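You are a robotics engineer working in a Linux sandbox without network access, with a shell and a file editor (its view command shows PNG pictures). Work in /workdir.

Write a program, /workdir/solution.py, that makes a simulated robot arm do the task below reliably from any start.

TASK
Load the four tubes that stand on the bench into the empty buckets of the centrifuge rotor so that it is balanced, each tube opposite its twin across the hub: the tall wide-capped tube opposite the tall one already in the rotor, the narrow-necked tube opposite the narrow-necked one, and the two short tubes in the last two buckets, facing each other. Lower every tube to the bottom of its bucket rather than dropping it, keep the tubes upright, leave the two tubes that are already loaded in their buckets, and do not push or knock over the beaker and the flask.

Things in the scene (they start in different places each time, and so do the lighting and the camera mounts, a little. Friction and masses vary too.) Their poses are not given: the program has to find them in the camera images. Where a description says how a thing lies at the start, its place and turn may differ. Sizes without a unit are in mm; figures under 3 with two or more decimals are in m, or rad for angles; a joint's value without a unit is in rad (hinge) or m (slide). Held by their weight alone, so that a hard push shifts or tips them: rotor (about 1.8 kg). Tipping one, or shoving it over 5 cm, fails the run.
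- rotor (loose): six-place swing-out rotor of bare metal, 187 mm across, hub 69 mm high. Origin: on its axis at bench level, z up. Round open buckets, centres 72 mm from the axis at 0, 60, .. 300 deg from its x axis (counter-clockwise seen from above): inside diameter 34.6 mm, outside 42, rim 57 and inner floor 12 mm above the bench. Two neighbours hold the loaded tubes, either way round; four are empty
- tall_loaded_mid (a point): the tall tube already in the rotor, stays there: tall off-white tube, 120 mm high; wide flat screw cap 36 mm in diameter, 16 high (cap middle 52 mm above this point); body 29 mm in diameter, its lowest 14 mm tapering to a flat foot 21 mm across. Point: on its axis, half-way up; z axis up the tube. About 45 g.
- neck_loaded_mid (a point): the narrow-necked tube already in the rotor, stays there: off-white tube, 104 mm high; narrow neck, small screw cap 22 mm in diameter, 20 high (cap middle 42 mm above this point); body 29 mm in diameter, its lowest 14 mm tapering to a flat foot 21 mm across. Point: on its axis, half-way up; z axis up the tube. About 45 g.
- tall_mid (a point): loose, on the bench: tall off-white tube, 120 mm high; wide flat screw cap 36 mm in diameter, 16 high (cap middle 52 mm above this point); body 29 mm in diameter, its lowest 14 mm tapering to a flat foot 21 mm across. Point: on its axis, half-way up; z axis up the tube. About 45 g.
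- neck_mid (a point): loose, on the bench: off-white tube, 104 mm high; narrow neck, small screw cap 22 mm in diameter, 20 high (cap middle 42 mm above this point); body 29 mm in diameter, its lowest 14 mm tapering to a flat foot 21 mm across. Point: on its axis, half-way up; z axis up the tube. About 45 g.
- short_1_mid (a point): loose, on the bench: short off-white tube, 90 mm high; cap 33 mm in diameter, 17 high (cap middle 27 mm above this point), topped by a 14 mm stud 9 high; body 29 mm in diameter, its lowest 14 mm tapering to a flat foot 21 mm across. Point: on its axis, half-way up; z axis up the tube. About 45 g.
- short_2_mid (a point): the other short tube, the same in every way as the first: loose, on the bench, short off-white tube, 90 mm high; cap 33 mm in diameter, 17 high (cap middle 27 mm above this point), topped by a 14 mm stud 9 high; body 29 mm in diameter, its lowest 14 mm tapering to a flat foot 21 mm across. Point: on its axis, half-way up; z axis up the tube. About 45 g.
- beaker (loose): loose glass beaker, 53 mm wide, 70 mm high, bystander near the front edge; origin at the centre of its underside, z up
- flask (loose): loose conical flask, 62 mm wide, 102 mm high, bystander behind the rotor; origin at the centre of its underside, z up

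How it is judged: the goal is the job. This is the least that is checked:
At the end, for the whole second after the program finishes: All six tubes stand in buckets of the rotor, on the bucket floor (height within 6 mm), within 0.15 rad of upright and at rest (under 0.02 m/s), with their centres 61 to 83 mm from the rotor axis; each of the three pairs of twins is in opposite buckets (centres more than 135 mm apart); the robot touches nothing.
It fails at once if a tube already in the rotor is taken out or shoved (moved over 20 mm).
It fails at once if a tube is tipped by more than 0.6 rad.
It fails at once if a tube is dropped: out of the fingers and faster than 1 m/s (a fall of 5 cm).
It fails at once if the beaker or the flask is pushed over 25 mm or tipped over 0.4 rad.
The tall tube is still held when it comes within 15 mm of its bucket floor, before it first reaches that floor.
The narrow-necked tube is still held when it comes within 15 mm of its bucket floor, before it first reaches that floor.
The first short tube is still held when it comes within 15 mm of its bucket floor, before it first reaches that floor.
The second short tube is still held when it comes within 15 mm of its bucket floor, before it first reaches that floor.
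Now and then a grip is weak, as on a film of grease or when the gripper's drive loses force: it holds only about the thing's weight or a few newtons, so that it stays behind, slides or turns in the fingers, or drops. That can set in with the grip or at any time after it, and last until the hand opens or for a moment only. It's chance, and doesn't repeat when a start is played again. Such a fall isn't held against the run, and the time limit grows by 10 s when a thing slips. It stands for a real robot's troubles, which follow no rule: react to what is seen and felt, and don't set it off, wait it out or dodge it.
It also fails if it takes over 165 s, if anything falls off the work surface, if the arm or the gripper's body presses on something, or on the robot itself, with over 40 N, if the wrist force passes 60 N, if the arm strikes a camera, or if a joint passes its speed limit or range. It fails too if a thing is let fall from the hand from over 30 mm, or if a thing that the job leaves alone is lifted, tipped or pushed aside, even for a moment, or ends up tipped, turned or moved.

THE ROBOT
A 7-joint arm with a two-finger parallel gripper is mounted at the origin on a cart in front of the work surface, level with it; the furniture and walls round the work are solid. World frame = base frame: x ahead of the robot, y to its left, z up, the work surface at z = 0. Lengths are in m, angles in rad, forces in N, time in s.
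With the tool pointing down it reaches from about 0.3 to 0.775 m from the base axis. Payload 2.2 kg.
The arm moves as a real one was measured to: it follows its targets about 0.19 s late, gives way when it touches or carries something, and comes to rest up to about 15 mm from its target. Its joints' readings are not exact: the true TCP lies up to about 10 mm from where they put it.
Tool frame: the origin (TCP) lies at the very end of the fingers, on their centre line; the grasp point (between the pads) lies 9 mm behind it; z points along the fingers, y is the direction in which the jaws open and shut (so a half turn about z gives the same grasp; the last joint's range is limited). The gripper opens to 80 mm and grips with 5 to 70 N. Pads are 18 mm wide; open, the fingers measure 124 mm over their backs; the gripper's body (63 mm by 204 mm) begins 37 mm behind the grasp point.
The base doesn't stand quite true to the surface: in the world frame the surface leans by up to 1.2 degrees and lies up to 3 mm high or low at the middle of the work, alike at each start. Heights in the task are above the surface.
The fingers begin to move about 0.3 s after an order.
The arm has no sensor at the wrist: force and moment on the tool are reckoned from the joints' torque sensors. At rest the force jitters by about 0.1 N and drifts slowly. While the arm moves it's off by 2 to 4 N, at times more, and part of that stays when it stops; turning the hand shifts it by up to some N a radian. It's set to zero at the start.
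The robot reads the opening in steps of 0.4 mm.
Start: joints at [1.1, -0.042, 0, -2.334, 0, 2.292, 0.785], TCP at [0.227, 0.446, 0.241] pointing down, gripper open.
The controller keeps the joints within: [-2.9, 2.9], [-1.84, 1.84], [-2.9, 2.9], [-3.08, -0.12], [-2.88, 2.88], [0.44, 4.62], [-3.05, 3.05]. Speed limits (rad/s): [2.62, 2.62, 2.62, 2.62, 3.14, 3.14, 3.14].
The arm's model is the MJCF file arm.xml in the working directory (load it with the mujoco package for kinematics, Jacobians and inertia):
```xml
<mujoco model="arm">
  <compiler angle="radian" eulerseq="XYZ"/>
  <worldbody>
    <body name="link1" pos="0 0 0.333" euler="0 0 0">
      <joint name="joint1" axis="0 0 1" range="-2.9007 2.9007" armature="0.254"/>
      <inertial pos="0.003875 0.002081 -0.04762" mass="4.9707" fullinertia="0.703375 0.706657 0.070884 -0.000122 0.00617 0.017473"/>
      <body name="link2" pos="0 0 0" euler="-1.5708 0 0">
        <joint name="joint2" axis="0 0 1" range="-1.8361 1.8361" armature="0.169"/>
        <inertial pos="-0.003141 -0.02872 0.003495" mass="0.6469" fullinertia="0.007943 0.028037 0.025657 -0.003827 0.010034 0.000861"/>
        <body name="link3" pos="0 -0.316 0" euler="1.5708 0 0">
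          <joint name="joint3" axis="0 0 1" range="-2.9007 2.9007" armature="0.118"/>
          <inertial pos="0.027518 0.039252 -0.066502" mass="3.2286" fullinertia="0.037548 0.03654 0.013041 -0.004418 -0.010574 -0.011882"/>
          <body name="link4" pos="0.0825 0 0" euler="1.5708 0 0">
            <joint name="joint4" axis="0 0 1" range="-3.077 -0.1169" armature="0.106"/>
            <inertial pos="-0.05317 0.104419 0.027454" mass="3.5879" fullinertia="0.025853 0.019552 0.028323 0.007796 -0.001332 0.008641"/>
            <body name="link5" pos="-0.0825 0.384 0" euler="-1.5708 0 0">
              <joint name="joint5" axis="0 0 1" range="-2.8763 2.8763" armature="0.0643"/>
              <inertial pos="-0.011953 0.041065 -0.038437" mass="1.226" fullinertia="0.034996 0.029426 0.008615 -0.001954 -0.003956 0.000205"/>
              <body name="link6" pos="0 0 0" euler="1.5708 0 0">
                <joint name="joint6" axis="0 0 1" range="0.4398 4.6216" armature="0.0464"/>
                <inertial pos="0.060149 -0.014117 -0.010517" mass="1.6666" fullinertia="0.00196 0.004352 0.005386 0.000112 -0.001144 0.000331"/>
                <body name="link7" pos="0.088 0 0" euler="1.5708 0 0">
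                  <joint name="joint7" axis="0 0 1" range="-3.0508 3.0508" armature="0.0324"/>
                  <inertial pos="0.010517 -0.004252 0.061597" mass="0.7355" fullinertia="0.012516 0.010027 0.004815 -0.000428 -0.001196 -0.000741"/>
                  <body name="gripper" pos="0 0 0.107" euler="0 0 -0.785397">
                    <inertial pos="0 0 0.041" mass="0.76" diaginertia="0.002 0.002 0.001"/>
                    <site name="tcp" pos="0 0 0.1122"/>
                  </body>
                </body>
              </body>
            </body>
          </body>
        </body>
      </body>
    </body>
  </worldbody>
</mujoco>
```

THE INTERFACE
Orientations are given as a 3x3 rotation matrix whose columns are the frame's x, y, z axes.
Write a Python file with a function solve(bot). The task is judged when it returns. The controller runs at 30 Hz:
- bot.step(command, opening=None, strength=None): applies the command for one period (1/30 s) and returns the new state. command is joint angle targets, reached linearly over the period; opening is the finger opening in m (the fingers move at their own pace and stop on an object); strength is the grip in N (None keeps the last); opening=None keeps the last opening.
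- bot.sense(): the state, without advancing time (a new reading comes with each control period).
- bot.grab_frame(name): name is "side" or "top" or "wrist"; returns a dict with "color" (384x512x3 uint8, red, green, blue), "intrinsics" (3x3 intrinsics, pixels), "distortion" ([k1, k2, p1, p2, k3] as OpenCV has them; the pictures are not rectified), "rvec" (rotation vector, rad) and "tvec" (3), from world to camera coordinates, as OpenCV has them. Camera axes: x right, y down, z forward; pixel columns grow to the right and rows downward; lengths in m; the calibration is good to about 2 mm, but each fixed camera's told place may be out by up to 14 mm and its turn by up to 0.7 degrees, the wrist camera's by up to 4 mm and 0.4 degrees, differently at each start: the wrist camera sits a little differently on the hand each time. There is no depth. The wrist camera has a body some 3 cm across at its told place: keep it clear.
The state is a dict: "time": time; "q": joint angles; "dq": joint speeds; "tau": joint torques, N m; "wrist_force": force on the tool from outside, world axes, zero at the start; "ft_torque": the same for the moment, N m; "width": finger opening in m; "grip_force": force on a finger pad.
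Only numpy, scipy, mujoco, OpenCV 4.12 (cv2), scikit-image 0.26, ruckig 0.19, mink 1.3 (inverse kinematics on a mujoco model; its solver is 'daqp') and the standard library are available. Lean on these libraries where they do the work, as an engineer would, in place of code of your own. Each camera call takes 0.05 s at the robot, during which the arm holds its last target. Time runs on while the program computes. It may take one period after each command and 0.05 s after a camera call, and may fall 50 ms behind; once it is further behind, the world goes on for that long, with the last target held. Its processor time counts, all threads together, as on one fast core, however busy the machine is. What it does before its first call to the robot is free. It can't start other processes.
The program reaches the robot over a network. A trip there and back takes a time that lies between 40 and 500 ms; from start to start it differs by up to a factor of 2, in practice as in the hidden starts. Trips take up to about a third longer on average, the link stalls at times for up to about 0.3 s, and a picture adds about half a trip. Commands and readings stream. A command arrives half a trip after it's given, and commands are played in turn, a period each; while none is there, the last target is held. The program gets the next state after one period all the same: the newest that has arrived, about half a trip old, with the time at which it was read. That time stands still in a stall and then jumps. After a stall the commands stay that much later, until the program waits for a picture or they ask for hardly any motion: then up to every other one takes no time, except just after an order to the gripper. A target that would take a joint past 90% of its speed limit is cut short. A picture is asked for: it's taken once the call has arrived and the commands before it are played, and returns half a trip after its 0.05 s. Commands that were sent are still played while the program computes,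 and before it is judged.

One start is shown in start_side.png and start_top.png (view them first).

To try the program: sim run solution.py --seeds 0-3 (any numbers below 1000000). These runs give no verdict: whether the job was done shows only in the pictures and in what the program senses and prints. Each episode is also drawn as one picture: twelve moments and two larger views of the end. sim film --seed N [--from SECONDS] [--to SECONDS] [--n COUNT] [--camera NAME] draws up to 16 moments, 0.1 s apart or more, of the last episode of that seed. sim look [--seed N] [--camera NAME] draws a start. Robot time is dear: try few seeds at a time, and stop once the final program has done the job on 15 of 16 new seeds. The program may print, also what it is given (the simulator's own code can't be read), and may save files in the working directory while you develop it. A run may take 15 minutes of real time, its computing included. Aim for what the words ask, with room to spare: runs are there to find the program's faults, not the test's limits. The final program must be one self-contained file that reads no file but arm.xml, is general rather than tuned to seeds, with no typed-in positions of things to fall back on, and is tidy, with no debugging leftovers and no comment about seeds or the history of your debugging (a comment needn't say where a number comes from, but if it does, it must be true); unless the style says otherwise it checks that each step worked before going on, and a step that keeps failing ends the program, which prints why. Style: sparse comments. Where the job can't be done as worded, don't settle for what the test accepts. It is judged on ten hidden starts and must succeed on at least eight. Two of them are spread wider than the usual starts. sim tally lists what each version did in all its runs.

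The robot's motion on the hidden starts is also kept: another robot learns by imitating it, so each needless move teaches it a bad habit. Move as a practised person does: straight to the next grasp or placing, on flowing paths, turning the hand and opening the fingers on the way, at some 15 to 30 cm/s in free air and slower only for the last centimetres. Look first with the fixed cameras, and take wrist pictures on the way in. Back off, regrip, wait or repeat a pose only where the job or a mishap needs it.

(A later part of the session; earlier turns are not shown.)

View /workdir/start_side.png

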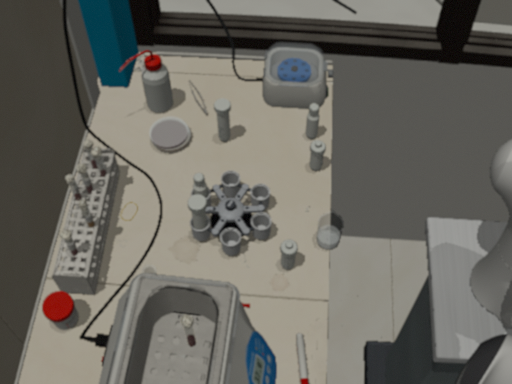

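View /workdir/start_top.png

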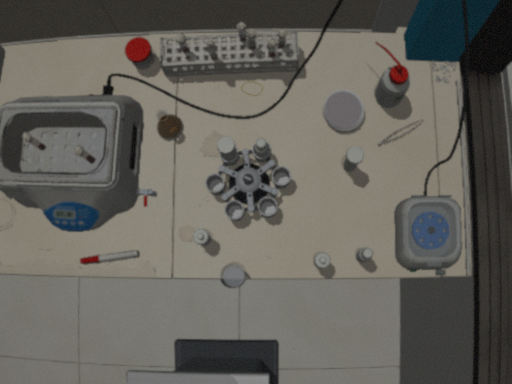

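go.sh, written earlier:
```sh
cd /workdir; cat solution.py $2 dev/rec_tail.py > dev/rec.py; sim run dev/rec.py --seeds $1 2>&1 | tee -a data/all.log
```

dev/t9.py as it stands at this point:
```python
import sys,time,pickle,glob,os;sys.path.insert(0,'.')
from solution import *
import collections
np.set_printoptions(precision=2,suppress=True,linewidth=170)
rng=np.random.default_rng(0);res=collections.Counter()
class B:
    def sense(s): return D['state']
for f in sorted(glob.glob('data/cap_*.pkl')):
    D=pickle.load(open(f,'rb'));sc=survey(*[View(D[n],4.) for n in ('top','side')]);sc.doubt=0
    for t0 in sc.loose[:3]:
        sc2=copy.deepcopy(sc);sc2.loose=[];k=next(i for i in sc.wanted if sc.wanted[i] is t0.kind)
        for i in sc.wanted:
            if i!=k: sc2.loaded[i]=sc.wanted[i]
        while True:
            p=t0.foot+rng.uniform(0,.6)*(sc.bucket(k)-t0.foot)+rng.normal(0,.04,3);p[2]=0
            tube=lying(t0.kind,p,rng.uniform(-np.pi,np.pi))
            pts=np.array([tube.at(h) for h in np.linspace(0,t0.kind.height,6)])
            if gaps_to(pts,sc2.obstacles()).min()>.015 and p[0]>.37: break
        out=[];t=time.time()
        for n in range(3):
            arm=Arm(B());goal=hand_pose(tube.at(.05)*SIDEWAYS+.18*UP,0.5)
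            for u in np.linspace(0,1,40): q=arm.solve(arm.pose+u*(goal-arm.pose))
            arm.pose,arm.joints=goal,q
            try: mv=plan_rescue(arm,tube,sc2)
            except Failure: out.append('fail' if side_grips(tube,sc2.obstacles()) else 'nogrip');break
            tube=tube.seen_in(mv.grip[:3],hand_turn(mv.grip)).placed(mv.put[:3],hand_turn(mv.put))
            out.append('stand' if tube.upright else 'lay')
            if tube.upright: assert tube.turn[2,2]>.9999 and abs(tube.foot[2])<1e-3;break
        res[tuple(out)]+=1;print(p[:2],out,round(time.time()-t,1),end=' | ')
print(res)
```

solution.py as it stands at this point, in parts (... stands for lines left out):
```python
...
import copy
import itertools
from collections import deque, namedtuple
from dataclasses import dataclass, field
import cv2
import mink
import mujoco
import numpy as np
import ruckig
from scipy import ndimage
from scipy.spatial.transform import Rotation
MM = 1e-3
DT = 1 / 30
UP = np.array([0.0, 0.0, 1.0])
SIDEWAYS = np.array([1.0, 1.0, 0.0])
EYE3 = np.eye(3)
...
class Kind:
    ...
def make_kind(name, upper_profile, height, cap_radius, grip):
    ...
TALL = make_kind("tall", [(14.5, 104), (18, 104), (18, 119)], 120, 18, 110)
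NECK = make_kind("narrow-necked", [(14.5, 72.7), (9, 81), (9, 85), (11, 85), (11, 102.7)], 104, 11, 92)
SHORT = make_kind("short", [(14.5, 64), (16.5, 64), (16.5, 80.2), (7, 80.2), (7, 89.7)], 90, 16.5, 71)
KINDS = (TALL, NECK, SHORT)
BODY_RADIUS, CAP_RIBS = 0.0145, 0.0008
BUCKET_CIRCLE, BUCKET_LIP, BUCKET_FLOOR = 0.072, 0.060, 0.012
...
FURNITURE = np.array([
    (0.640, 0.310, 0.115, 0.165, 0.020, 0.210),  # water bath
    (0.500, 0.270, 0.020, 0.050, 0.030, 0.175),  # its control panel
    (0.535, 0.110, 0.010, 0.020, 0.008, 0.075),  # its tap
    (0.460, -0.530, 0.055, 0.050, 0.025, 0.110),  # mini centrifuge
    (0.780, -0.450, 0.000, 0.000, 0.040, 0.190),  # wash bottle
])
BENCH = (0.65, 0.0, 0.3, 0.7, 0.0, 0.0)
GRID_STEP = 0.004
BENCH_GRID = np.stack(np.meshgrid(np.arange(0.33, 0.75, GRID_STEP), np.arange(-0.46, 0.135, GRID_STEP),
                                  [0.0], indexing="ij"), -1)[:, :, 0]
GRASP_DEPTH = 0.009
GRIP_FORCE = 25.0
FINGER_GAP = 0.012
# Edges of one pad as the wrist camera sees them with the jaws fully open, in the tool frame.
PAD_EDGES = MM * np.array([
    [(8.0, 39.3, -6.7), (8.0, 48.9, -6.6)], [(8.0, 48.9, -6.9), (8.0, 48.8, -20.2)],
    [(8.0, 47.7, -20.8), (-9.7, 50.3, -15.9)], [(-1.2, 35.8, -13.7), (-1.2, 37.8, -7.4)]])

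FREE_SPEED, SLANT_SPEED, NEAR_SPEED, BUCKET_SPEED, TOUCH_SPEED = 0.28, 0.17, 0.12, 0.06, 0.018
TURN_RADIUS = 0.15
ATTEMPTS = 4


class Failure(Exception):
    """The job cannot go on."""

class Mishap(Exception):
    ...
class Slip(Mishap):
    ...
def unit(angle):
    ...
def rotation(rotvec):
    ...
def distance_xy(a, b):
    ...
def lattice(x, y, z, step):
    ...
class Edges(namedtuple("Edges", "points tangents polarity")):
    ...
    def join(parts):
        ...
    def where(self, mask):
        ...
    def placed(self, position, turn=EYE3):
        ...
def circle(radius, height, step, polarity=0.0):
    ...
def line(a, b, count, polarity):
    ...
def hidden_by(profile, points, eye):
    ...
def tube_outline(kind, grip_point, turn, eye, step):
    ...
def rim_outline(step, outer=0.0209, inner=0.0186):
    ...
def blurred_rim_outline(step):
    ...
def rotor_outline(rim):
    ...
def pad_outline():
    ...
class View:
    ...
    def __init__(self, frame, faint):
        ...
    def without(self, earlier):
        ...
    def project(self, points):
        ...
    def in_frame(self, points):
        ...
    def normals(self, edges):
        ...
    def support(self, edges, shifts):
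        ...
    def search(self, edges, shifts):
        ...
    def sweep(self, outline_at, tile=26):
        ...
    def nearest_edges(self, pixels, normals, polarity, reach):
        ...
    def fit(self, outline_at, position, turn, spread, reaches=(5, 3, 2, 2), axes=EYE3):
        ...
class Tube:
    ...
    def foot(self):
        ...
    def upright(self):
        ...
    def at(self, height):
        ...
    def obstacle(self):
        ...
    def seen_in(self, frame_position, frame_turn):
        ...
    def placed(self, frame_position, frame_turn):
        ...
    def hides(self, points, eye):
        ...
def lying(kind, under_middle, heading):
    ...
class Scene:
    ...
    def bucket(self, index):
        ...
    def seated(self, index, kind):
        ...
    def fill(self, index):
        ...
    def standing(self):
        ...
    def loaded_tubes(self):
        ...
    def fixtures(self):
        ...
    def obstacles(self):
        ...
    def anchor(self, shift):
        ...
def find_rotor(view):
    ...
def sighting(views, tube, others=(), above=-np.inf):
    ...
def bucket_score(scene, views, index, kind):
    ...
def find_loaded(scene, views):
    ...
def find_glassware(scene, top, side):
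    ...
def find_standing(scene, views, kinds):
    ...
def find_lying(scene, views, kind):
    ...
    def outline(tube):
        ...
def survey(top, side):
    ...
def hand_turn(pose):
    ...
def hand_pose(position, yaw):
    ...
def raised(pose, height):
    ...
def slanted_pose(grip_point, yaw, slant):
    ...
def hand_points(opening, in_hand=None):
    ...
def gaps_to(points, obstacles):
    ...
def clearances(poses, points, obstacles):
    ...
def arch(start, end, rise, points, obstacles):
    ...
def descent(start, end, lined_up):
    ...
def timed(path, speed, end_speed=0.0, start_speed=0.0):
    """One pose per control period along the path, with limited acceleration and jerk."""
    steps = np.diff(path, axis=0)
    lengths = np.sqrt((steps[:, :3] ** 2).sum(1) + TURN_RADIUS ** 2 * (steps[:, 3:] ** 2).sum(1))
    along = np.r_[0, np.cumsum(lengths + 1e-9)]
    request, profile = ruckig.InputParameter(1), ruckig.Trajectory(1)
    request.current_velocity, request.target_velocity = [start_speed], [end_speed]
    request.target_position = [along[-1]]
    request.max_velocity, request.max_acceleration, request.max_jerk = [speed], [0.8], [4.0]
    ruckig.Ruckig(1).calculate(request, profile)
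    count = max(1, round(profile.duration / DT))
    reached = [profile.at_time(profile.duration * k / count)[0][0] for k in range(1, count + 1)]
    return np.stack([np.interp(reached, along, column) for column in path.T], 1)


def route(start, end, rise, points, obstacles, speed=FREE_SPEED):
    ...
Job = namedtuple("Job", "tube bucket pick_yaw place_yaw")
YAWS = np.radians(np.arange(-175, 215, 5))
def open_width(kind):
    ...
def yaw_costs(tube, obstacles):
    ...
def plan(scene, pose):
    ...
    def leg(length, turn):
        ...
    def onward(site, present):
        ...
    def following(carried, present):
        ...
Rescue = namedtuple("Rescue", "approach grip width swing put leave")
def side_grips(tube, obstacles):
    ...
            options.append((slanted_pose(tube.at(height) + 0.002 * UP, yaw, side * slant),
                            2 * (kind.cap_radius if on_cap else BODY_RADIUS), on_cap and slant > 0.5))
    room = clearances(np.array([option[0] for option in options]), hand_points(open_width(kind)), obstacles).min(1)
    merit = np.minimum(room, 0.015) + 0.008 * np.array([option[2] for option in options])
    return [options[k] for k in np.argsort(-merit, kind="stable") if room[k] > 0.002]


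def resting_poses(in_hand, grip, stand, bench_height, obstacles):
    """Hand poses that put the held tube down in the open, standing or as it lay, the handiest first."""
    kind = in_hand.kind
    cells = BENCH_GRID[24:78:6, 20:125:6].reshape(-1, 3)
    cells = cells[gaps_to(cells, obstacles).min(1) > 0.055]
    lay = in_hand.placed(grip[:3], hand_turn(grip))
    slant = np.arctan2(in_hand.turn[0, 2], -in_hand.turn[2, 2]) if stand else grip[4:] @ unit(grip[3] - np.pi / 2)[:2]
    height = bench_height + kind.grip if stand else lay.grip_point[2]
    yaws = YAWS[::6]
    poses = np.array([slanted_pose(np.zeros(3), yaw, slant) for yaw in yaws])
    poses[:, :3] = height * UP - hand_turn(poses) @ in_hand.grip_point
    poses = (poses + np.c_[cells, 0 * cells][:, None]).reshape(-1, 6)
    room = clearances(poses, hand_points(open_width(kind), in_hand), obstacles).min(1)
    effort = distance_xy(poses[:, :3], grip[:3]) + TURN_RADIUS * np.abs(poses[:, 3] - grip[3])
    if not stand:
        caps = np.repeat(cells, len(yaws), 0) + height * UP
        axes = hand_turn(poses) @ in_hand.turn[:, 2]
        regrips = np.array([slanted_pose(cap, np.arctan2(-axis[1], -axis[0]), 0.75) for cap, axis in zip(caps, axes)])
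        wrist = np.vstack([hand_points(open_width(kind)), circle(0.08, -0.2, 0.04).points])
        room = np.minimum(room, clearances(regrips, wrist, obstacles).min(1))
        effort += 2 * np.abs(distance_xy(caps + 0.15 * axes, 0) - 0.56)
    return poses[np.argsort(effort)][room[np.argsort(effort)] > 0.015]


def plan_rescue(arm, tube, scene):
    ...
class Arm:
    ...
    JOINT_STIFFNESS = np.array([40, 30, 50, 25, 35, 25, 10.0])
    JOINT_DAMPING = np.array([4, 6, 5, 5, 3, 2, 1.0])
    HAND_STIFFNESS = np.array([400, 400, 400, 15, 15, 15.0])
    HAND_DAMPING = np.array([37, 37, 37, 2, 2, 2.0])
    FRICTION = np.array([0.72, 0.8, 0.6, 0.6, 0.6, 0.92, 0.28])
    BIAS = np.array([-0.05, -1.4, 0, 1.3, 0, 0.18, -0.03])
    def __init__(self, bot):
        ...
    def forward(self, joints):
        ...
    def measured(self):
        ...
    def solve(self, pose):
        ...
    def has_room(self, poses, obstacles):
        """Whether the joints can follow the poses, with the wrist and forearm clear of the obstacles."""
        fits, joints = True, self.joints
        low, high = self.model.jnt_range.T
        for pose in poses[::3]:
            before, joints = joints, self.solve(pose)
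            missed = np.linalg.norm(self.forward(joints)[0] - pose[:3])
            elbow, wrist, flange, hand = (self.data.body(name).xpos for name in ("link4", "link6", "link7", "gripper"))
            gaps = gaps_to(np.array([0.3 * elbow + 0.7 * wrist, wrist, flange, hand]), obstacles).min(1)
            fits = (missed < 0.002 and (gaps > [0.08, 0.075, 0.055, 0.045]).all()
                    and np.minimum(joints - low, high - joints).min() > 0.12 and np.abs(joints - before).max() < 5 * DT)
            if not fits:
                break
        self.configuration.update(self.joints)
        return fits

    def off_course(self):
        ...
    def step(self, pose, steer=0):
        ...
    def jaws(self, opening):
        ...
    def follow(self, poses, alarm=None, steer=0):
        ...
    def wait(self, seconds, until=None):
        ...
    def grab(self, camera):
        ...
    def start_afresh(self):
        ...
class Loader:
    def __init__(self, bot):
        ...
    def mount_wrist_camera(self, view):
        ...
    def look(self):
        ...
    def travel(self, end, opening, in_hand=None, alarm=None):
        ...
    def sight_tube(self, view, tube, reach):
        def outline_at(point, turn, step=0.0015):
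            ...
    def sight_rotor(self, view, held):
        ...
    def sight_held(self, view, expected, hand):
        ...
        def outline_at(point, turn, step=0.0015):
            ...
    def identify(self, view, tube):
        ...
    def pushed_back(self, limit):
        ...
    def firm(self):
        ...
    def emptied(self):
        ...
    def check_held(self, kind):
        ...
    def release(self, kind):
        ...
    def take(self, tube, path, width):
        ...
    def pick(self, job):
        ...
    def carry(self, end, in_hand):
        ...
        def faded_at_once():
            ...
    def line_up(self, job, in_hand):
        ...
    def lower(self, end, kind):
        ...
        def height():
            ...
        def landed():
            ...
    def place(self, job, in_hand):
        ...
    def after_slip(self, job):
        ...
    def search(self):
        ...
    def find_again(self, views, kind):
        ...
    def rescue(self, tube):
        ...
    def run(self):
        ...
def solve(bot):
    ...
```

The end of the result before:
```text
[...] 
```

```bash
cd /workdir; python - <<'E'
s=open('dev/t9.py').read()
s=s.replace("class B:","""import solution as S,inspect,textwrap
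src=textwrap.dedent(inspect.getsource(Arm.has_room)).replace("        if not fits:\\n","        if not fits:\\n            WHY.append(('M' if missed>=.002 else '')+''.join(f'G{k}' for k in np.flatnonzero(gaps<=[.08,.075,.055,.045]))+(f'L{np.minimum(joints-low,high-joints).argmin()+1}' if np.minimum(joints-low,high-joints).min()<=.12 else '')+('V' if np.abs(joints-before).max()>=5*DT else '')+f'@{int(np.flatnonzero((poses==pose).all(1))[0])}/{len(poses)}')\\n")
S.WHY=WHY=[];exec(src,S.__dict__);Arm.has_room=S.has_room
class B:""").replace("            tube=tube.seen_in","            print('   ',tube.kind.name,tube.grip_point[:2],tube.turn[:2,2],[int(g[2]) for g in side_grips(tube,sc2.obstacles())][:8],WHY[:8]);WHY.clear()\n            tube=tube.seen_in").replace(",end=' | ')",",WHY[:6]);WHY.clear()").replace("sorted(glob.glob('data/cap_*.pkl'))","sorted(glob.glob('data/cap_*.pkl'))[:4]")
open('dev/t9b.py','w').write(s)
E
OMP_NUM_THREADS=1 python dev/t9b.py
```

```text
    tall [ 0.56 -0.23] [0.13 0.99] [0, 0, 0, 0, 0, 0, 0, 0] []
    tall [ 0.52 -0.31] [-0.09  1.  ] [1, 1, 1, 1, 1, 1, 0, 0] ['G1@87/103', 'G1@72/86', 'V@132/248', 'V@132/248', 'V@135/249', 'V@132/249', 'V@132/249', 'V@132/250']
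    tall [ 0.52 -0.31] [-0.09  1.  ] [1, 1, 1, 1, 1, 1, 0, 0] ['G1@87/103', 'G1@72/86', 'V@132/248', 'V@132/248', 'V@135/249', 'V@132/249', 'V@132/249', 'V@132/250']
[ 0.55 -0.28] ['lay', 'lay', 'lay'] 2.7 []
[0.45 0.02] ['fail'] 0.1 ['V@18/69', 'V@60/126', 'V@15/72', 'V@69/127']
[ 0.45 -0.2 ] ['fail'] 0.1 ['V@39/118', 'V@18/73']
    narrow-necked [ 0.71 -0.39] [ 0.97 -0.25] [0, 0, 0, 0, 0] []
    narrow-necked [ 0.43 -0.31] [ 0.91 -0.42] [1, 1, 1, 1, 1, 1, 0, 0] ['V@156/250', 'V@156/250', 'V@159/251', 'V@162/251', 'V@162/252', 'V@228/253', 'V@228/253', 'L7@150/251']
    narrow-necked [ 0.43 -0.31] [ 0.91 -0.42] [1, 1, 1, 1, 1, 1, 0, 0] ['V@156/250', 'V@156/250', 'V@159/251', 'V@162/251', 'V@162/252', 'V@228/253', 'V@228/253', 'L7@150/251']
[ 0.67 -0.38] ['lay', 'lay', 'lay'] 7.7 []
    tall [0.51 0.04] [0.13 0.99] [0, 0, 0, 0, 0, 0, 0] []
    tall [ 0.43 -0.28] [0.42 0.91] [1, 1, 1, 1, 1, 1, 0, 0] ['MV@60/115', 'V@27/77', 'MV@147/260', 'MV@147/260', 'MV@147/261', 'MV@147/262', 'MV@147/262', 'V@147/261']
    tall [ 0.43 -0.28] [0.42 0.91] [1, 1, 1, 1, 1, 1, 0, 0] ['MV@60/115', 'V@27/77', 'MV@147/260', 'MV@147/260', 'MV@147/261', 'MV@147/262', 'MV@147/262', 'V@144/261']
[ 0.51 -0.01] ['lay', 'lay', 'lay'] 2.1 []
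[ 0.61 -0.31] ['fail'] 0.1 ['V@18/75', 'L7@72/130']
    short [ 0.65 -0.31] [ 0.06 -1.  ] [1, 1, 1, 1, 1, 1, 0, 0] ['V@45/84', 'M@66/103', 'G1@162/227', 'V@207/227', 'V@129/228']
[ 0.65 -0.29] ['stand'] 0.3 []
    narrow-necked [ 0.56 -0.31] [0.86 0.52] [1, 1, 1, 1, 1, 1, 0, 0] ['L7@87/132', 'V@123/214', 'V@120/214', 'V@123/214', 'V@123/215', 'V@123/215']
[ 0.53 -0.33] ['stand'] 0.4 []
    tall [0.39 0.05] [ 0.36 -0.93] [0, 0, 0, 0, 0, 0, 0, 0] []
    tall [ 0.43 -0.21] [ 0.09 -1.  ] [1, 1, 1, 1, 1, 1, 0, 0] ['V@135/227', 'V@138/228', 'V@138/229', 'V@153/228', 'V@141/230', 'V@138/228', 'V@147/229', 'V@144/233']
    tall [ 0.43 -0.21] [ 0.09 -1.  ] [1, 1, 1, 1, 1, 1, 0, 0] ['V@135/227', 'V@138/228', 'V@138/229', 'V@153/228', 'V@141/230', 'V@138/228', 'V@147/229', 'V@144/233']
[0.38 0.09] ['lay', 'lay', 'lay'] 6.2 []
    narrow-necked [0.49 0.03] [ 0.42 -0.91] [1, 0] ['G3@90/91']
    narrow-necked [ 0.43 -0.31] [-0.82 -0.57] [1, 1, 1, 1, 1, 1, 0, 0] ['V@15/72', 'V@63/134', 'V@18/68', 'L7@66/133', 'V@15/76', 'MV@57/135']
    narrow-necked [ 0.43 -0.31] [-0.82 -0.57] [1, 1, 1, 1, 1, 1, 0, 0] ['V@15/72', 'V@63/134', 'V@18/68', 'L7@66/133', 'V@15/76', 'MV@57/135']
[0.48 0.07] ['lay', 'lay', 'lay'] 0.8 []
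    tall [ 0.56 -0.27] [0.8 0.6] [0, 0, 0, 0, 0, 0, 0, 0] ['L7@81/142']
    tall [ 0.43 -0.33] [1.   0.09] [1, 1, 1, 1, 1, 1, 0, 0] ['L7@159/262', 'L7@162/263', 'L7@162/264', 'V@180/263', 'V@180/265', 'V@177/264', 'V@243/266', 'V@240/266']
    tall [ 0.43 -0.33] [1.   0.09] [1, 1, 1, 1, 1, 1, 0, 0] ['L7@159/262', 'L7@162/263', 'L7@162/264', 'V@180/263', 'V@180/265', 'V@177/264', 'V@243/266', 'V@240/266']
[ 0.52 -0.3 ] ['lay', 'lay', 'lay'] 5.9 []
    short [ 0.68 -0.31] [-0.52 -0.86] [1, 1, 1, 1, 1, 1, 0, 0] []
[ 0.7  -0.28] ['stand'] 0.2 []
Counter({('lay', 'lay', 'lay'): 6, ('fail',): 3, ('stand',): 3})
```

```bash
cd /workdir; python - <<'E'
s=open('solution.py').read()
def rep(a,b):
    global s
    assert s.count(a)==1,(s.count(a),a); s=s.replace(a,b)
rep('''    steps = np.diff(path, axis=0)
    lengths = np.sqrt((steps[:, :3] ** 2).sum(1) + TURN_RADIUS ** 2 * (steps[:, 3:] ** 2).sum(1))
''','''    lengths = np.linalg.norm(np.diff(path, axis=0) * [1, 1, 1, TURN_RADIUS, TILT_RADIUS, TILT_RADIUS], axis=1)
''')
rep("TURN_RADIUS = 0.15","TURN_RADIUS, TILT_RADIUS = 0.15, 0.4")
rep('''    if not stand:
        caps''','''    effort += 2 * awkwardness(poses)
    if not stand:
        caps''')
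rep("effort += 2 * np.abs(distance_xy(caps + 0.15 * axes, 0) - 0.56)","effort += 4 * awkwardness(regrips)")
rep('''def resting_poses(''','''def awkwardness(poses):
    """How far slanted poses put the wrist from its most comfortable reach, and the last joint from its middle."""
    wrists = poses[:, :3] - 0.22 * hand_turn(poses)[:, :, 2]
    return np.abs(distance_xy(wrists, 0) - 0.58) + 0.1 * np.maximum(np.abs(poses[:, 3] - 0.5) - 1.5, 0)


def resting_poses(''')
rep("np.abs(joints - before).max() < 5 * DT","np.abs(joints - before).max() < 2.0 * 3 * DT")
rep("[:40:4]","[:60:10]")
open('solution.py','w').write(s)
E
OMP_NUM_THREADS=1 python dev/t9.py
```

```text
[ 0.55 -0.28] ['lay', 'stand'] 0.6 | [0.45 0.02] ['fail'] 0.1 | [ 0.45 -0.2 ] ['fail'] 0.1 | [ 0.67 -0.38] ['lay', 'stand'] 0.6 | [ 0.51 -0.01] ['lay', 'stand'] 0.6 | [ 0.61 -0.31] ['stand'] 0.3 | [ 0.65 -0.29] ['stand'] 0.3 | [ 0.53 -0.33] ['stand'] 0.2 | [0.38 0.09] ['lay', 'stand'] 0.5 | [0.48 0.07] ['lay', 'stand'] 0.5 | [ 0.52 -0.3 ] ['lay', 'stand'] 0.5 | [ 0.7  -0.28] ['stand'] 0.2 | [ 0.66 -0.24] ['lay', 'stand'] 0.5 | [0.5  0.03] ['nogrip'] 0.0 | [ 0.62 -0.31] ['stand'] 0.2 | [0.51 0.02] ['lay', 'stand'] 1.1 | [ 0.4  -0.27] ['lay', 'stand'] 0.9 | [ 0.61 -0.37] ['lay', 'lay', 'stand'] 1.1 | [ 0.41 -0.3 ] ['stand'] 0.2 | [ 0.62 -0.08] ['nogrip'] 0.0 | [ 0.53 -0.38] ['lay', 'lay', 'lay'] 1.3 | [ 0.48 -0.29] ['fail'] 0.3 | [ 0.46 -0.  ] ['nogrip'] 0.0 | [ 0.54 -0.36] ['lay', 'stand'] 0.4 | [ 0.65 -0.24] ['lay', 'lay', 'stand'] 1.1 | [ 0.5  -0.18] ['nogrip'] 0.1 | [ 0.5  -0.24] ['stand'] 0.2 | [ 0.58 -0.37] ['lay', 'stand'] 0.4 | [ 0.41 -0.2 ] ['stand'] 0.2 | [ 0.6  -0.22] ['nogrip'] 0.0 | [ 0.59 -0.06] ['lay', 'stand'] 0.5 | [ 0.37 -0.26] ['fail'] 0.1 | [ 0.42 -0.33] ['stand'] 0.3 | [ 0.4  -0.37] ['fail'] 0.2 | [ 0.41 -0.23] ['nogrip'] 0.1 | [ 0.61 -0.38] ['fail'] 0.1 | [ 0.47 -0.27] ['lay', 'lay', 'lay'] 1.2 | [0.5  0.07] ['nogrip'] 0.0 | [ 0.44 -0.25] ['lay', 'stand'] 0.5 | [ 0.52 -0.22] ['nogrip'] 0.0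 | [ 0.5  -0.28] ['stand'] 0.3 | [ 0.58 -0.28] ['stand'] 0.3 | [ 0.46 -0.02] ['stand'] 0.3 | [ 0.55 -0.32] ['fail'] 0.4 | [ 0.41 -0.31] ['lay', 'stand'] 0.5 | [ 0.48 -0.25] ['lay', 'stand'] 0.5 | [ 0.58 -0.33] ['lay', 'stand'] 0.7 | [ 0.47 -0.23] ['lay', 'stand'] 0.6 | Counter({('lay', 'stand'): 17, ('stand',): 12, ('nogrip',): 8, ('fail',): 7, ('lay', 'lay', 'stand'): 2, ('lay', 'lay', 'lay'): 2})
```

```bash
cd /workdir; bash dev/go.sh 14-17 dev/drop.py | grep -vE "^     (held|rotor)|drawn"
```

```text
seed 14: ran (38.42 s, 2.69 s of it while the program computed)
  peaks (forces smoothed over 0.04 s; joint_speed as a share of its limit): {'wrist_N': 14.71, 'joint_speed': 0.3}
  printed:
    job short [ 0.472 -0.002  0.   ] 1 [70. 35.] 1.1
    tube short short [  4.7 -25.6   3.8] 0.57
     grip [ 0.4 -1.   0. ] 0.0324 6.4
    Mishap: the short tube slipped out of the fingers
     again 0.3355952203273773 0.45070661045610905 0.3825005441904068 [ 0.45603161 -0.02176688  0.01677972] [ 0.84736975 -0.52949539  0.03998933]
    job narrow-necked [ 0.507 -0.372  0.004] 0 [ 95. 105.] 12.0
    tube narrow-necked narrow-necked [-6.1 -2.6 -4.9] 0.8
     grip [-1.2  0.  -0.4] 0.0215 19.9
     seat [ 1.4 -0.2 46.5] 24.7
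    The tube is not in its bucket yet: lining it up again
     seat [ 1.  -0.2 46.9] 28.7
    The tube is not in its bucket yet: lining it up again
     seat [ 1.  -0.9 47.2] 32.7
    The tube is not in its bucket yet: lining it up again
     seat [ 1.  -1.2 47.4] 36.9
    Stopped: the narrow-necked tube will not go into its bucket
    WEAK 1 [(6.38, 0.0)] [(6.38, 0.0)]
    LOG f726c9
seed 15: ran (94.56 s, 3.07 s of it while the program computed)
  peaks (forces smoothed over 0.04 s; joint_speed as a share of its limit): {'wrist_N': 9.56, 'joint_speed': 0.44}
  printed:
    job short [ 0.53 -0.29  0.  ] 5 [  0. -15.] 1.3
    tube short short [ -6.2 -17.3   1.8] 0.84
     grip [-0.4 -0.5  0.2] 0.0324 7.7
    Mishap: the short tube slipped out of the fingers
     again 0.5259805470705032 0.38547512888908386 0.5149807780981064 [ 0.61254131 -0.19724842  0.01677972] [0.48235813 0.87506085 0.03998933]
    job narrow-necked [0.488 0.019 0.002] 1 [20. 15.] 13.6
    tube narrow-necked narrow-necked [5.9 2.4 2.5] 0.85
     grip [-0.1 -1.  -0.3] 0.0215 20.0
     seat [-0.2 -0.  -2.3] 23.9
    job short [ 0.608 -0.273  0.002] 5 [ -5. -15.] 24.5
    tube short short [-0.2  1.   1.3] 0.86
     grip [-0.9  0.3 -0.3] 0.0324 28.3
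     seat [-0.1 -0.5 -0.6] 32.2
    job tall [ 0.42  -0.299  0.002] 0 [-30. -55.] 32.9
    tube tall tall [-0.5  4.4  1.4] 0.88
     grip [-0.7  0.3 -0.9] 0.0355 36.5
     seat [-0.1  0.2  2.1] 41.2
    The short tube has fallen over: picking it up
     lying [ 0.0077127  -0.00175906  0.00657108] [0.48459061 0.87383244 0.03985988] 0.8978494623655914
     plan [ 0.60060435 -0.2344405   0.01635249 -2.07713209  0.56844284 -0.31523442] [ 0.45918939 -0.28476054  0.01635249  0.61086524 -0.37282468  0.53244883]
     grip [0.7 0.4 0.6] 0.0281 48.0
     stood [ 0.00093113 -0.00178434  0.00855326] [-0.8223013  -0.56766292  0.0397415 ]
    The short tube has fallen over: picking it up
     lying [-0.0063587  -0.00318781 -0.00910716] [-0.82707572 -0.5606683   0.03996015] 0.8206521739130435
     plan [ 0.42102706 -0.31237085  0.01514452  0.59573402  0.         -0.        ] [ 0.498      -0.308       0.01514452  0.61086524  0.          0.        ]
     grip [ 0.6 -0.5  0. ] 0.0324 62.7
     stood [ 0.00041994 -0.00040725  0.00011035] [-0.81705279 -0.57515889  0.04021187]
    The short tube has fallen over: picking it up
     lying [ 0.00038661 -0.00154656 -0.00195631] [-0.80387752 -0.59345775  0.03986005] 0.8054054054054054
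     plan [ 0.50359135 -0.30641797  0.0156736   0.63593471  0.44544732 -0.60338767] [ 0.42244732 -0.28648762  0.06890717  0.61086524 -0.44792059  0.63969689]
     grip [1.1 0.1 0.5] 0.0324 73.7
     stood [ 0.0014033  -0.00117414  0.00782123] [-0.02300052 -0.00756729  0.99970681]
    job short [ 0.427 -0.286  0.013] 2 [35. 45.] 83.5
    tube short short [-10.1   1.2  -4.8] 0.65
     grip [-0.2  0.   0.1] 0.0324 86.5
     seat [0.7 0.2 3.7] 91.4
    WEAK 16 [(48.2, 14.0), (48.24, 3.5), (48.27, 2.3)] [(80.42, 0.2), (80.44, 0.1)]
    LOG a73629
seed 16: ran (15.57 s, 2.72 s of it while the program computed)
  peaks (forces smoothed over 0.04 s; joint_speed as a share of its limit): {'wrist_N': 1.47, 'joint_speed': 0.39}
  printed:
    job short [ 0.398 -0.464  0.   ] 1 [125. 100.] 1.5
    tube short short [15.7 -2.8 -3.1] 0.26
    Mishap: the short tube is not under the hand
     again 0.4833599776029587 0.47565099224448204 0.02345697535201907 [0.62200561 0.15247189 0.01677972] [-0.61516901  0.78738043  0.03998933]
    Stopped: the short tube is nowhere on the open bench
    LOG 63d367
seed 17: ran (80.51 s, 3.45 s of it while the program computed)
  peaks (forces smoothed over 0.04 s; joint_speed as a share of its limit): {'wrist_N': 5.64, 'joint_speed': 0.41}
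  printed:
    job short [ 0.544 -0.376  0.   ] 4 [65. 40.] 1.1
    tube short short [ 10.6 -20.2   1.5] 0.84
     grip [-0.4 -0.5  0.6] 0.0324 7.7
    Mishap: the short tube slipped out of the fingers
     again 0.44852419197559357 0.341051804870367 0.41680750250816345 [ 0.56922691 -0.24222199  0.01677972] [0.12411193 0.99146209 0.03998933]
    job narrow-necked [ 0.453 -0.002  0.001] 3 [100. 110.] 13.5
    tube narrow-necked narrow-necked [5.7 2.8 3.2] 0.82
     grip [-0.  -0.9 -0.2] 0.0215 20.4
     seat [-0.2 -0.   0.3] 24.3
    job short [ 0.627 -0.332  0.001] 1 [105. 100.] 24.9
    tube short short [ 2.9 -0.2  1. ] 0.8
     grip [-0.8  0.5 -0.1] 0.0324 28.5
     seat [-0.3 -0.3 -1. ] 33.3
    job tall [ 0.405 -0.23   0.001] 2 [75. 60.] 33.9
    tube tall tall [1.  4.4 1.7] 0.85
     grip [-0.3  0.2 -0.5] 0.0355 37.5
     seat [ 0.7 -0.1 -0.1] 42.0
    The short tube has fallen over: picking it up
     lying [ 0.00402435 -0.00185261  0.00446624] [0.02787293 0.99882907 0.03954229] 0.7238493723849372
     plan [ 0.5719691  -0.29002073  0.01242701 -1.59869469 -0.          0.        ] [ 0.64436388 -0.39365152  0.01242701 -0.95993109 -0.          0.        ]
     grip [0.4 0.1 0.1] 0.0285 49.7
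     stood [ 0.0009321  -0.00062108 -0.00011609] [-0.57323904  0.81836718  0.04089223]
    The short tube has fallen over: picking it up
     lying [-0.004431    0.00223231 -0.00041626] [-0.55247494  0.83257386  0.03990244] 0.839572192513369
     plan [ 0.61721139 -0.35840717  0.01503006 -0.98493737 -0.45828061 -0.30410341] [ 0.42285652 -0.27951064  0.0707116  -0.95993109  0.80349255  0.56261154]
     grip [-1.8 -3.   0.1] 0.0335 60.6
     stood [ 0.00289616  0.00150391 -0.00272791] [-0.00575596  0.01954073  0.99979249]
    job short [ 0.429 -0.282  0.003] 4 [-55. -20.] 71.0
    tube short short [12.2  7.5 -2.3] 0.78
     grip [ 0.7  1.9 -0.2] 0.0324 73.9
    The tube is not in its bucket yet: lining it up again
    The tube is not in its bucket yet: lining it up again
    The tube is not in its bucket yet: lining it up again
    Stopped: the short tube will not go into its bucket
    WEAK 31 [(60.4, 0.0), (60.43, 0.0), (60.48, 0.0)] [(68.4, 0.0), (68.42, 0.0)]
    LOG 1c01b1
4 run
```

```bash
cd /workdir; grep -A45 "seed 14: ran (38" data/all.log | grep -E "held|rotor" | head -8; grep -A60 "seed 17: ran (80" data/all.log | grep -E "held|rotor"; python dev/show.py f726c9 6 7 8; cp /tmp/m.png /tmp/a.png;  python dev/show.py 63d367; cp /tmp/m.png /tmp/b.png; python dev/show.py 1c01b1 14 15 16; python -c "
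import cv2,numpy as np;cv2.imwrite('/tmp/m.png',np.vstack([cv2.imread(f'/tmp/{n}.png') for n in 'abm']))"
```

View /tmp/m.png

```text
     held [ 2.9  0.1 -3.1] [14.3  0.1 -3.8] 0.4
     rotor [ 1.2 -2.1 -3.2] 0.6 0.85
     held [-1.6  0.2 -0. ] [-1.7  0.1  0. ] 0.32
     rotor [-0.1  0.  -0.3] 0.3 0.86
     held [-0.   0.1 -0. ] [-7.3  0.2  0.6] 0.27
     rotor [-0.1 -0.1 -0.1] 0.2 0.89
     held [-0.1  0.  -0. ] [-0.1 -0.1 -0. ] 0.22
     rotor [-0.1 -0.2 -0. ] 0.2 0.88
     held [ 0.1 -0.1  0. ] [0.6 0.3 0. ] 0.68
     rotor [4.1 1.4 2.1] 3.6 0.86
     held [-1.6  0.1  0. ] [ 1.   0.6 -0. ] 0.68
     rotor [ 1.4 -0.8  0.9] 4.4 0.8
     held [ 0.2  0.1 -0.1] [ 0.7  0.5 -0.1] 0.67
     rotor [-1.4  0.1  0.2] 4.6 0.79
     held [-1.7  0.3 -0. ] [ 6.9  0.4 -0.6] 0.58
     rotor [ 4.2  8.8 -2.5] 2.1 0.32
     held [-0.2  0.  -0.1] [-0.2  0.1 -0.1] 0.61
     rotor [5.8 3.2 4.1] 8.8 0.27
     held [ 0.1 -0.1 -0.1] [ 0.2 -0.2 -0.1] 0.63
     rotor [5.8 3.5 3.8] 8.4 0.26
     held [ 0.2  0.  -0.1] [ 0.4  0.2 -0.1] 0.7
     rotor [ 4.2  6.8 -0.9] 3.7 0.29
lag 11
lag 14
lag 12
```

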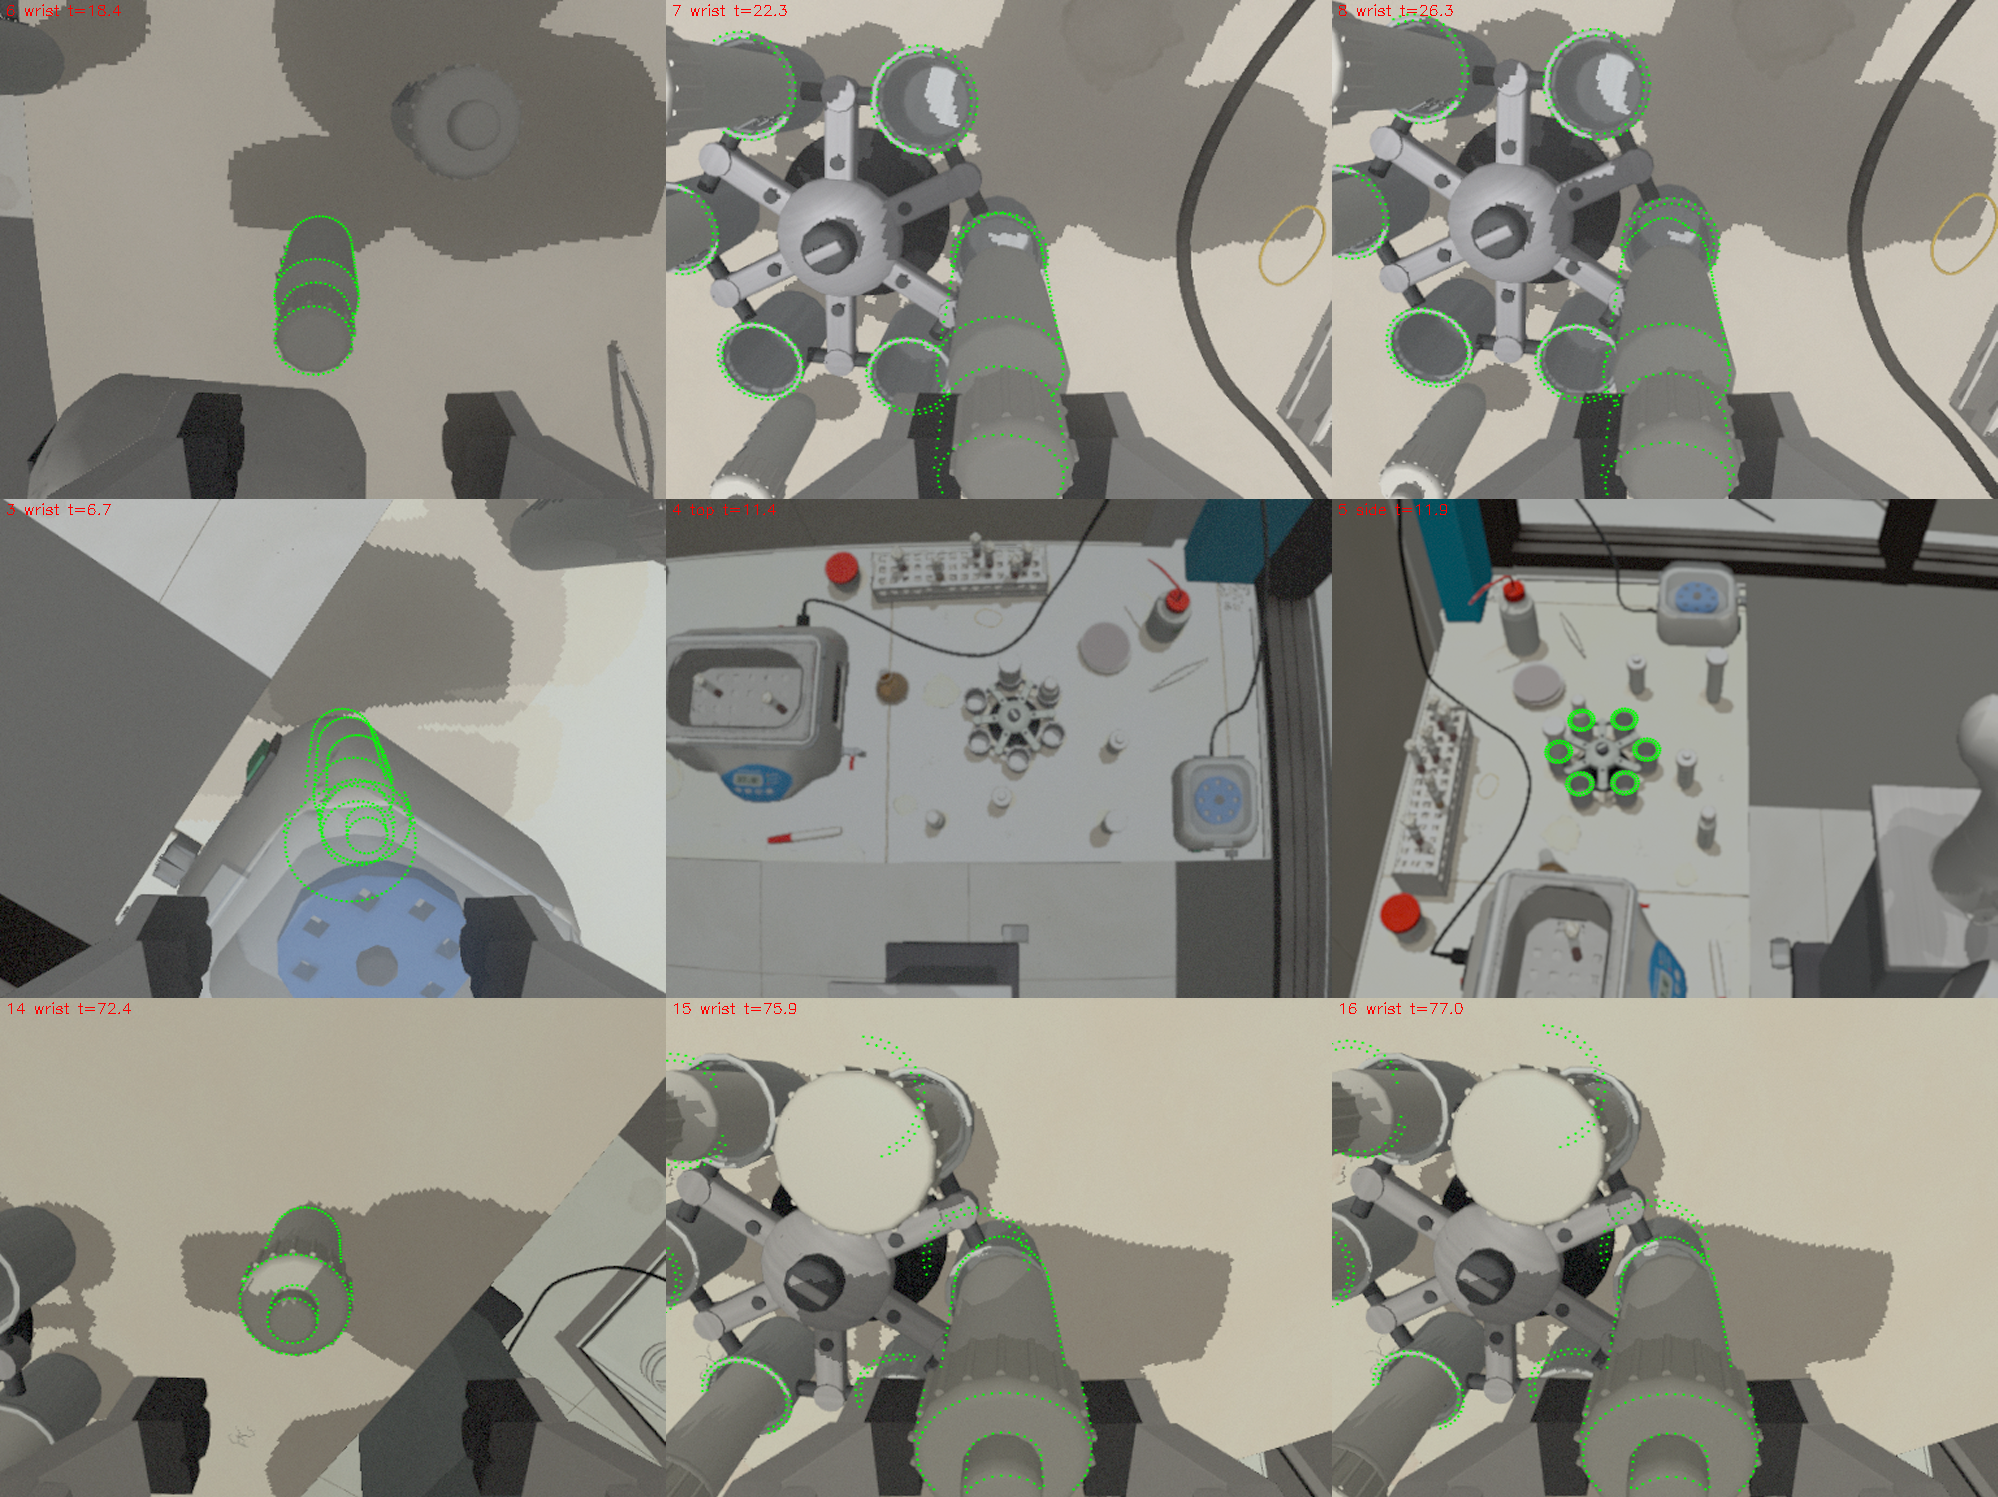

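```bash
cd /workdir; sim film --seed 17 --from 60 --to 72 --n 16 --camera side; cat > dev/t11.py <<'E'
import sys,time,pickle,glob,os;sys.path.insert(0,'.')
from solution import *
np.set_printoptions(precision=2,suppress=True,linewidth=200)
def starts():
    seen=set()
    for f in sorted(glob.glob('data/cap_*.pkl')):
        D=pickle.load(open(f,'rb'));seen.add(D['wrist']['color'].mean().round(1));yield f[-10:-4],D
    for f in sorted(glob.glob('data/run_*.pkl'),key=os.path.getmtime):
        L=pickle.load(open(f,'rb'));D={n:fr for n,fr,_,_ in L['frames'][:3]};D['state']=L['frames'][0][3]
        if D['wrist']['color'].mean().round(1) not in seen: yield f[-10:-4],D
if __name__=='__main__':
  for name,D in starts():
    class B:
        def sense(s): return D['state']
    ld=Loader.__new__(Loader);ld.arm=Arm(B());fit=View.fit;o=[]
    def spy(*a,**k): r=fit(*a,**k);o.append(r[2]);return r
    View.fit=spy;ld.mount_wrist_camera(View(D['wrist'],1.5));View.fit=fit
    V=top,side=[View(D[n],4.) for n in ('top','side')];sc=survey(*V)
    lip=circle(0.0265, 0.070, 0.006);lips=top.sweep(lip.placed) + ndimage.maximum_filter(side.sweep(lip.placed), 3)
    b=lips[distance_xy(BENCH_GRID,sc.glassware[0,:3])<.001];lips[(distance_xy(BENCH_GRID,sc.glassware[0,:3])<.04)|(BENCH_GRID[...,0]>.46)|(distance_xy(BENCH_GRID,sc.hub)<.11)]=0
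    tb=[sighting(V,t,sc.loaded_tubes())[1] for t in sc.loose];sc.glassware[:,:2]=0
    nx=[find_standing(sc,V,[k])[0] for k in KINDS]
    print(name,ld.mount_error*1e3,round(o[0],2),'beaker',b,lips.max().round(2),'tubes',np.array(tb),'false',[(round(float(s),2),t.grip_point[:2].round(2).tolist()) for t,s in nx if s==max(x[1] for x in nx)])
E
OMP_NUM_THREADS=1 python dev/t11.py
```

```text
picture: /workdir/pics/part_1_17.png
0e6ebc [-2.52  1.29  1.8 ] 0.93 beaker [0.88] 0.63 tubes [0.96 0.69 0.89 0.82] false [(0.5, [0.75, -0.42])]
1402e0 [-1.8  -1.97  2.47] 0.96 beaker [0.97] 0.44 tubes [0.84 1.01 0.9  0.83] false [(0.44, [0.56, 0.1])]
169f39 [ 1.98  0.23 -1.69] 0.85 beaker [1.21] 0.56 tubes [0.88 0.83 1.08 0.78] false [(0.49, [0.38, -0.06])]
2c7b48 [-1.43  1.93 -0.89] 0.78 beaker [0.99] 0.48 tubes [0.82 1.14 0.95 0.96] false [(0.54, [0.38, -0.08])]
4e9500 [1.26 0.51 3.58] 0.93 beaker [0.94] 0.54 tubes [1.09 0.74 0.9  0.88] false [(0.52, [0.75, -0.42])]
56d485 [-2.45  0.76  0.98] 0.92 beaker [1.25] 0.56 tubes [0.73 1.36 0.96 0.93] false [(0.54, [0.37, -0.06])]
5fe789 [ 0.7   1.74 -2.13] 0.77 beaker [0.9] 0.52 tubes [0.94 1.04 0.93 0.8 ] false [(0.4, [0.37, -0.02])]
63c27e [ 1.74 -0.94 -4.09] 0.74 beaker [0.94] 0.55 tubes [0.9  0.89 0.98 1.17] false [(0.57, [0.37, -0.06])]
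9904ef [ 0.4   2.18 -1.02] 0.88 beaker [0.98] 0.62 tubes [0.95 0.81 1.22 0.86] false [(0.42, [0.6, -0.0])]
9c71ba [ 0.47  1.95 -0.44] 0.85 beaker [0.96] 0.53 tubes [0.84 0.79 1.05 0.74] false [(0.45, [0.57, 0.1])]
9d26aa [-0.92 -2.16  0.04] 0.93 beaker [0.95] 0.5 tubes [1.13 0.77 0.69 0.83] false [(0.48, [0.55, -0.09])]
c2a3be [-0.4  -1.15 -0.23] 0.92 beaker [0.98] 0.51 tubes [0.92 0.86 1.22 0.94] false [(0.5, [0.53, -0.44])]
d9e418 [ 1.48 -3.02 -1.59] 0.89 beaker [1.04] 0.45 tubes [0.96 1.08 0.93 0.95] false [(0.52, [0.54, 0.02])]
ead18d [ 0.66 -0.68 -0.24] 0.9 beaker [1.19] 0.65 tubes [1.04 0.91 1.11 0.9 ] false [(0.47, [0.5, 0.01])]
f50aa3 [ 0.96  0.63 -1.05] 0.89 beaker [1.17] 0.56 tubes [0.86 1.05 1.06 0.89] false [(0.58, [0.36, -0.08])]
f61bf5 [3.18 1.28 2.51] 0.91 beaker [1.02] 0.73 tubes [0.96 1.17 0.88 0.85] false [(0.41, [0.4, -0.45])]
63d367 [-1.33 -0.37 -1.55] 0.91 beaker [0.48] 0.41 tubes [0.93 0.77 1.08 0.42] false [(0.88, [0.42, -0.04])]
1c01b1 [ 2.91 -0.4  -1.9 ] 0.88 beaker [1.05] 0.57 tubes [0.88 0.99 0.85 0.84] false [(0.4, [0.75, -0.42])]
```

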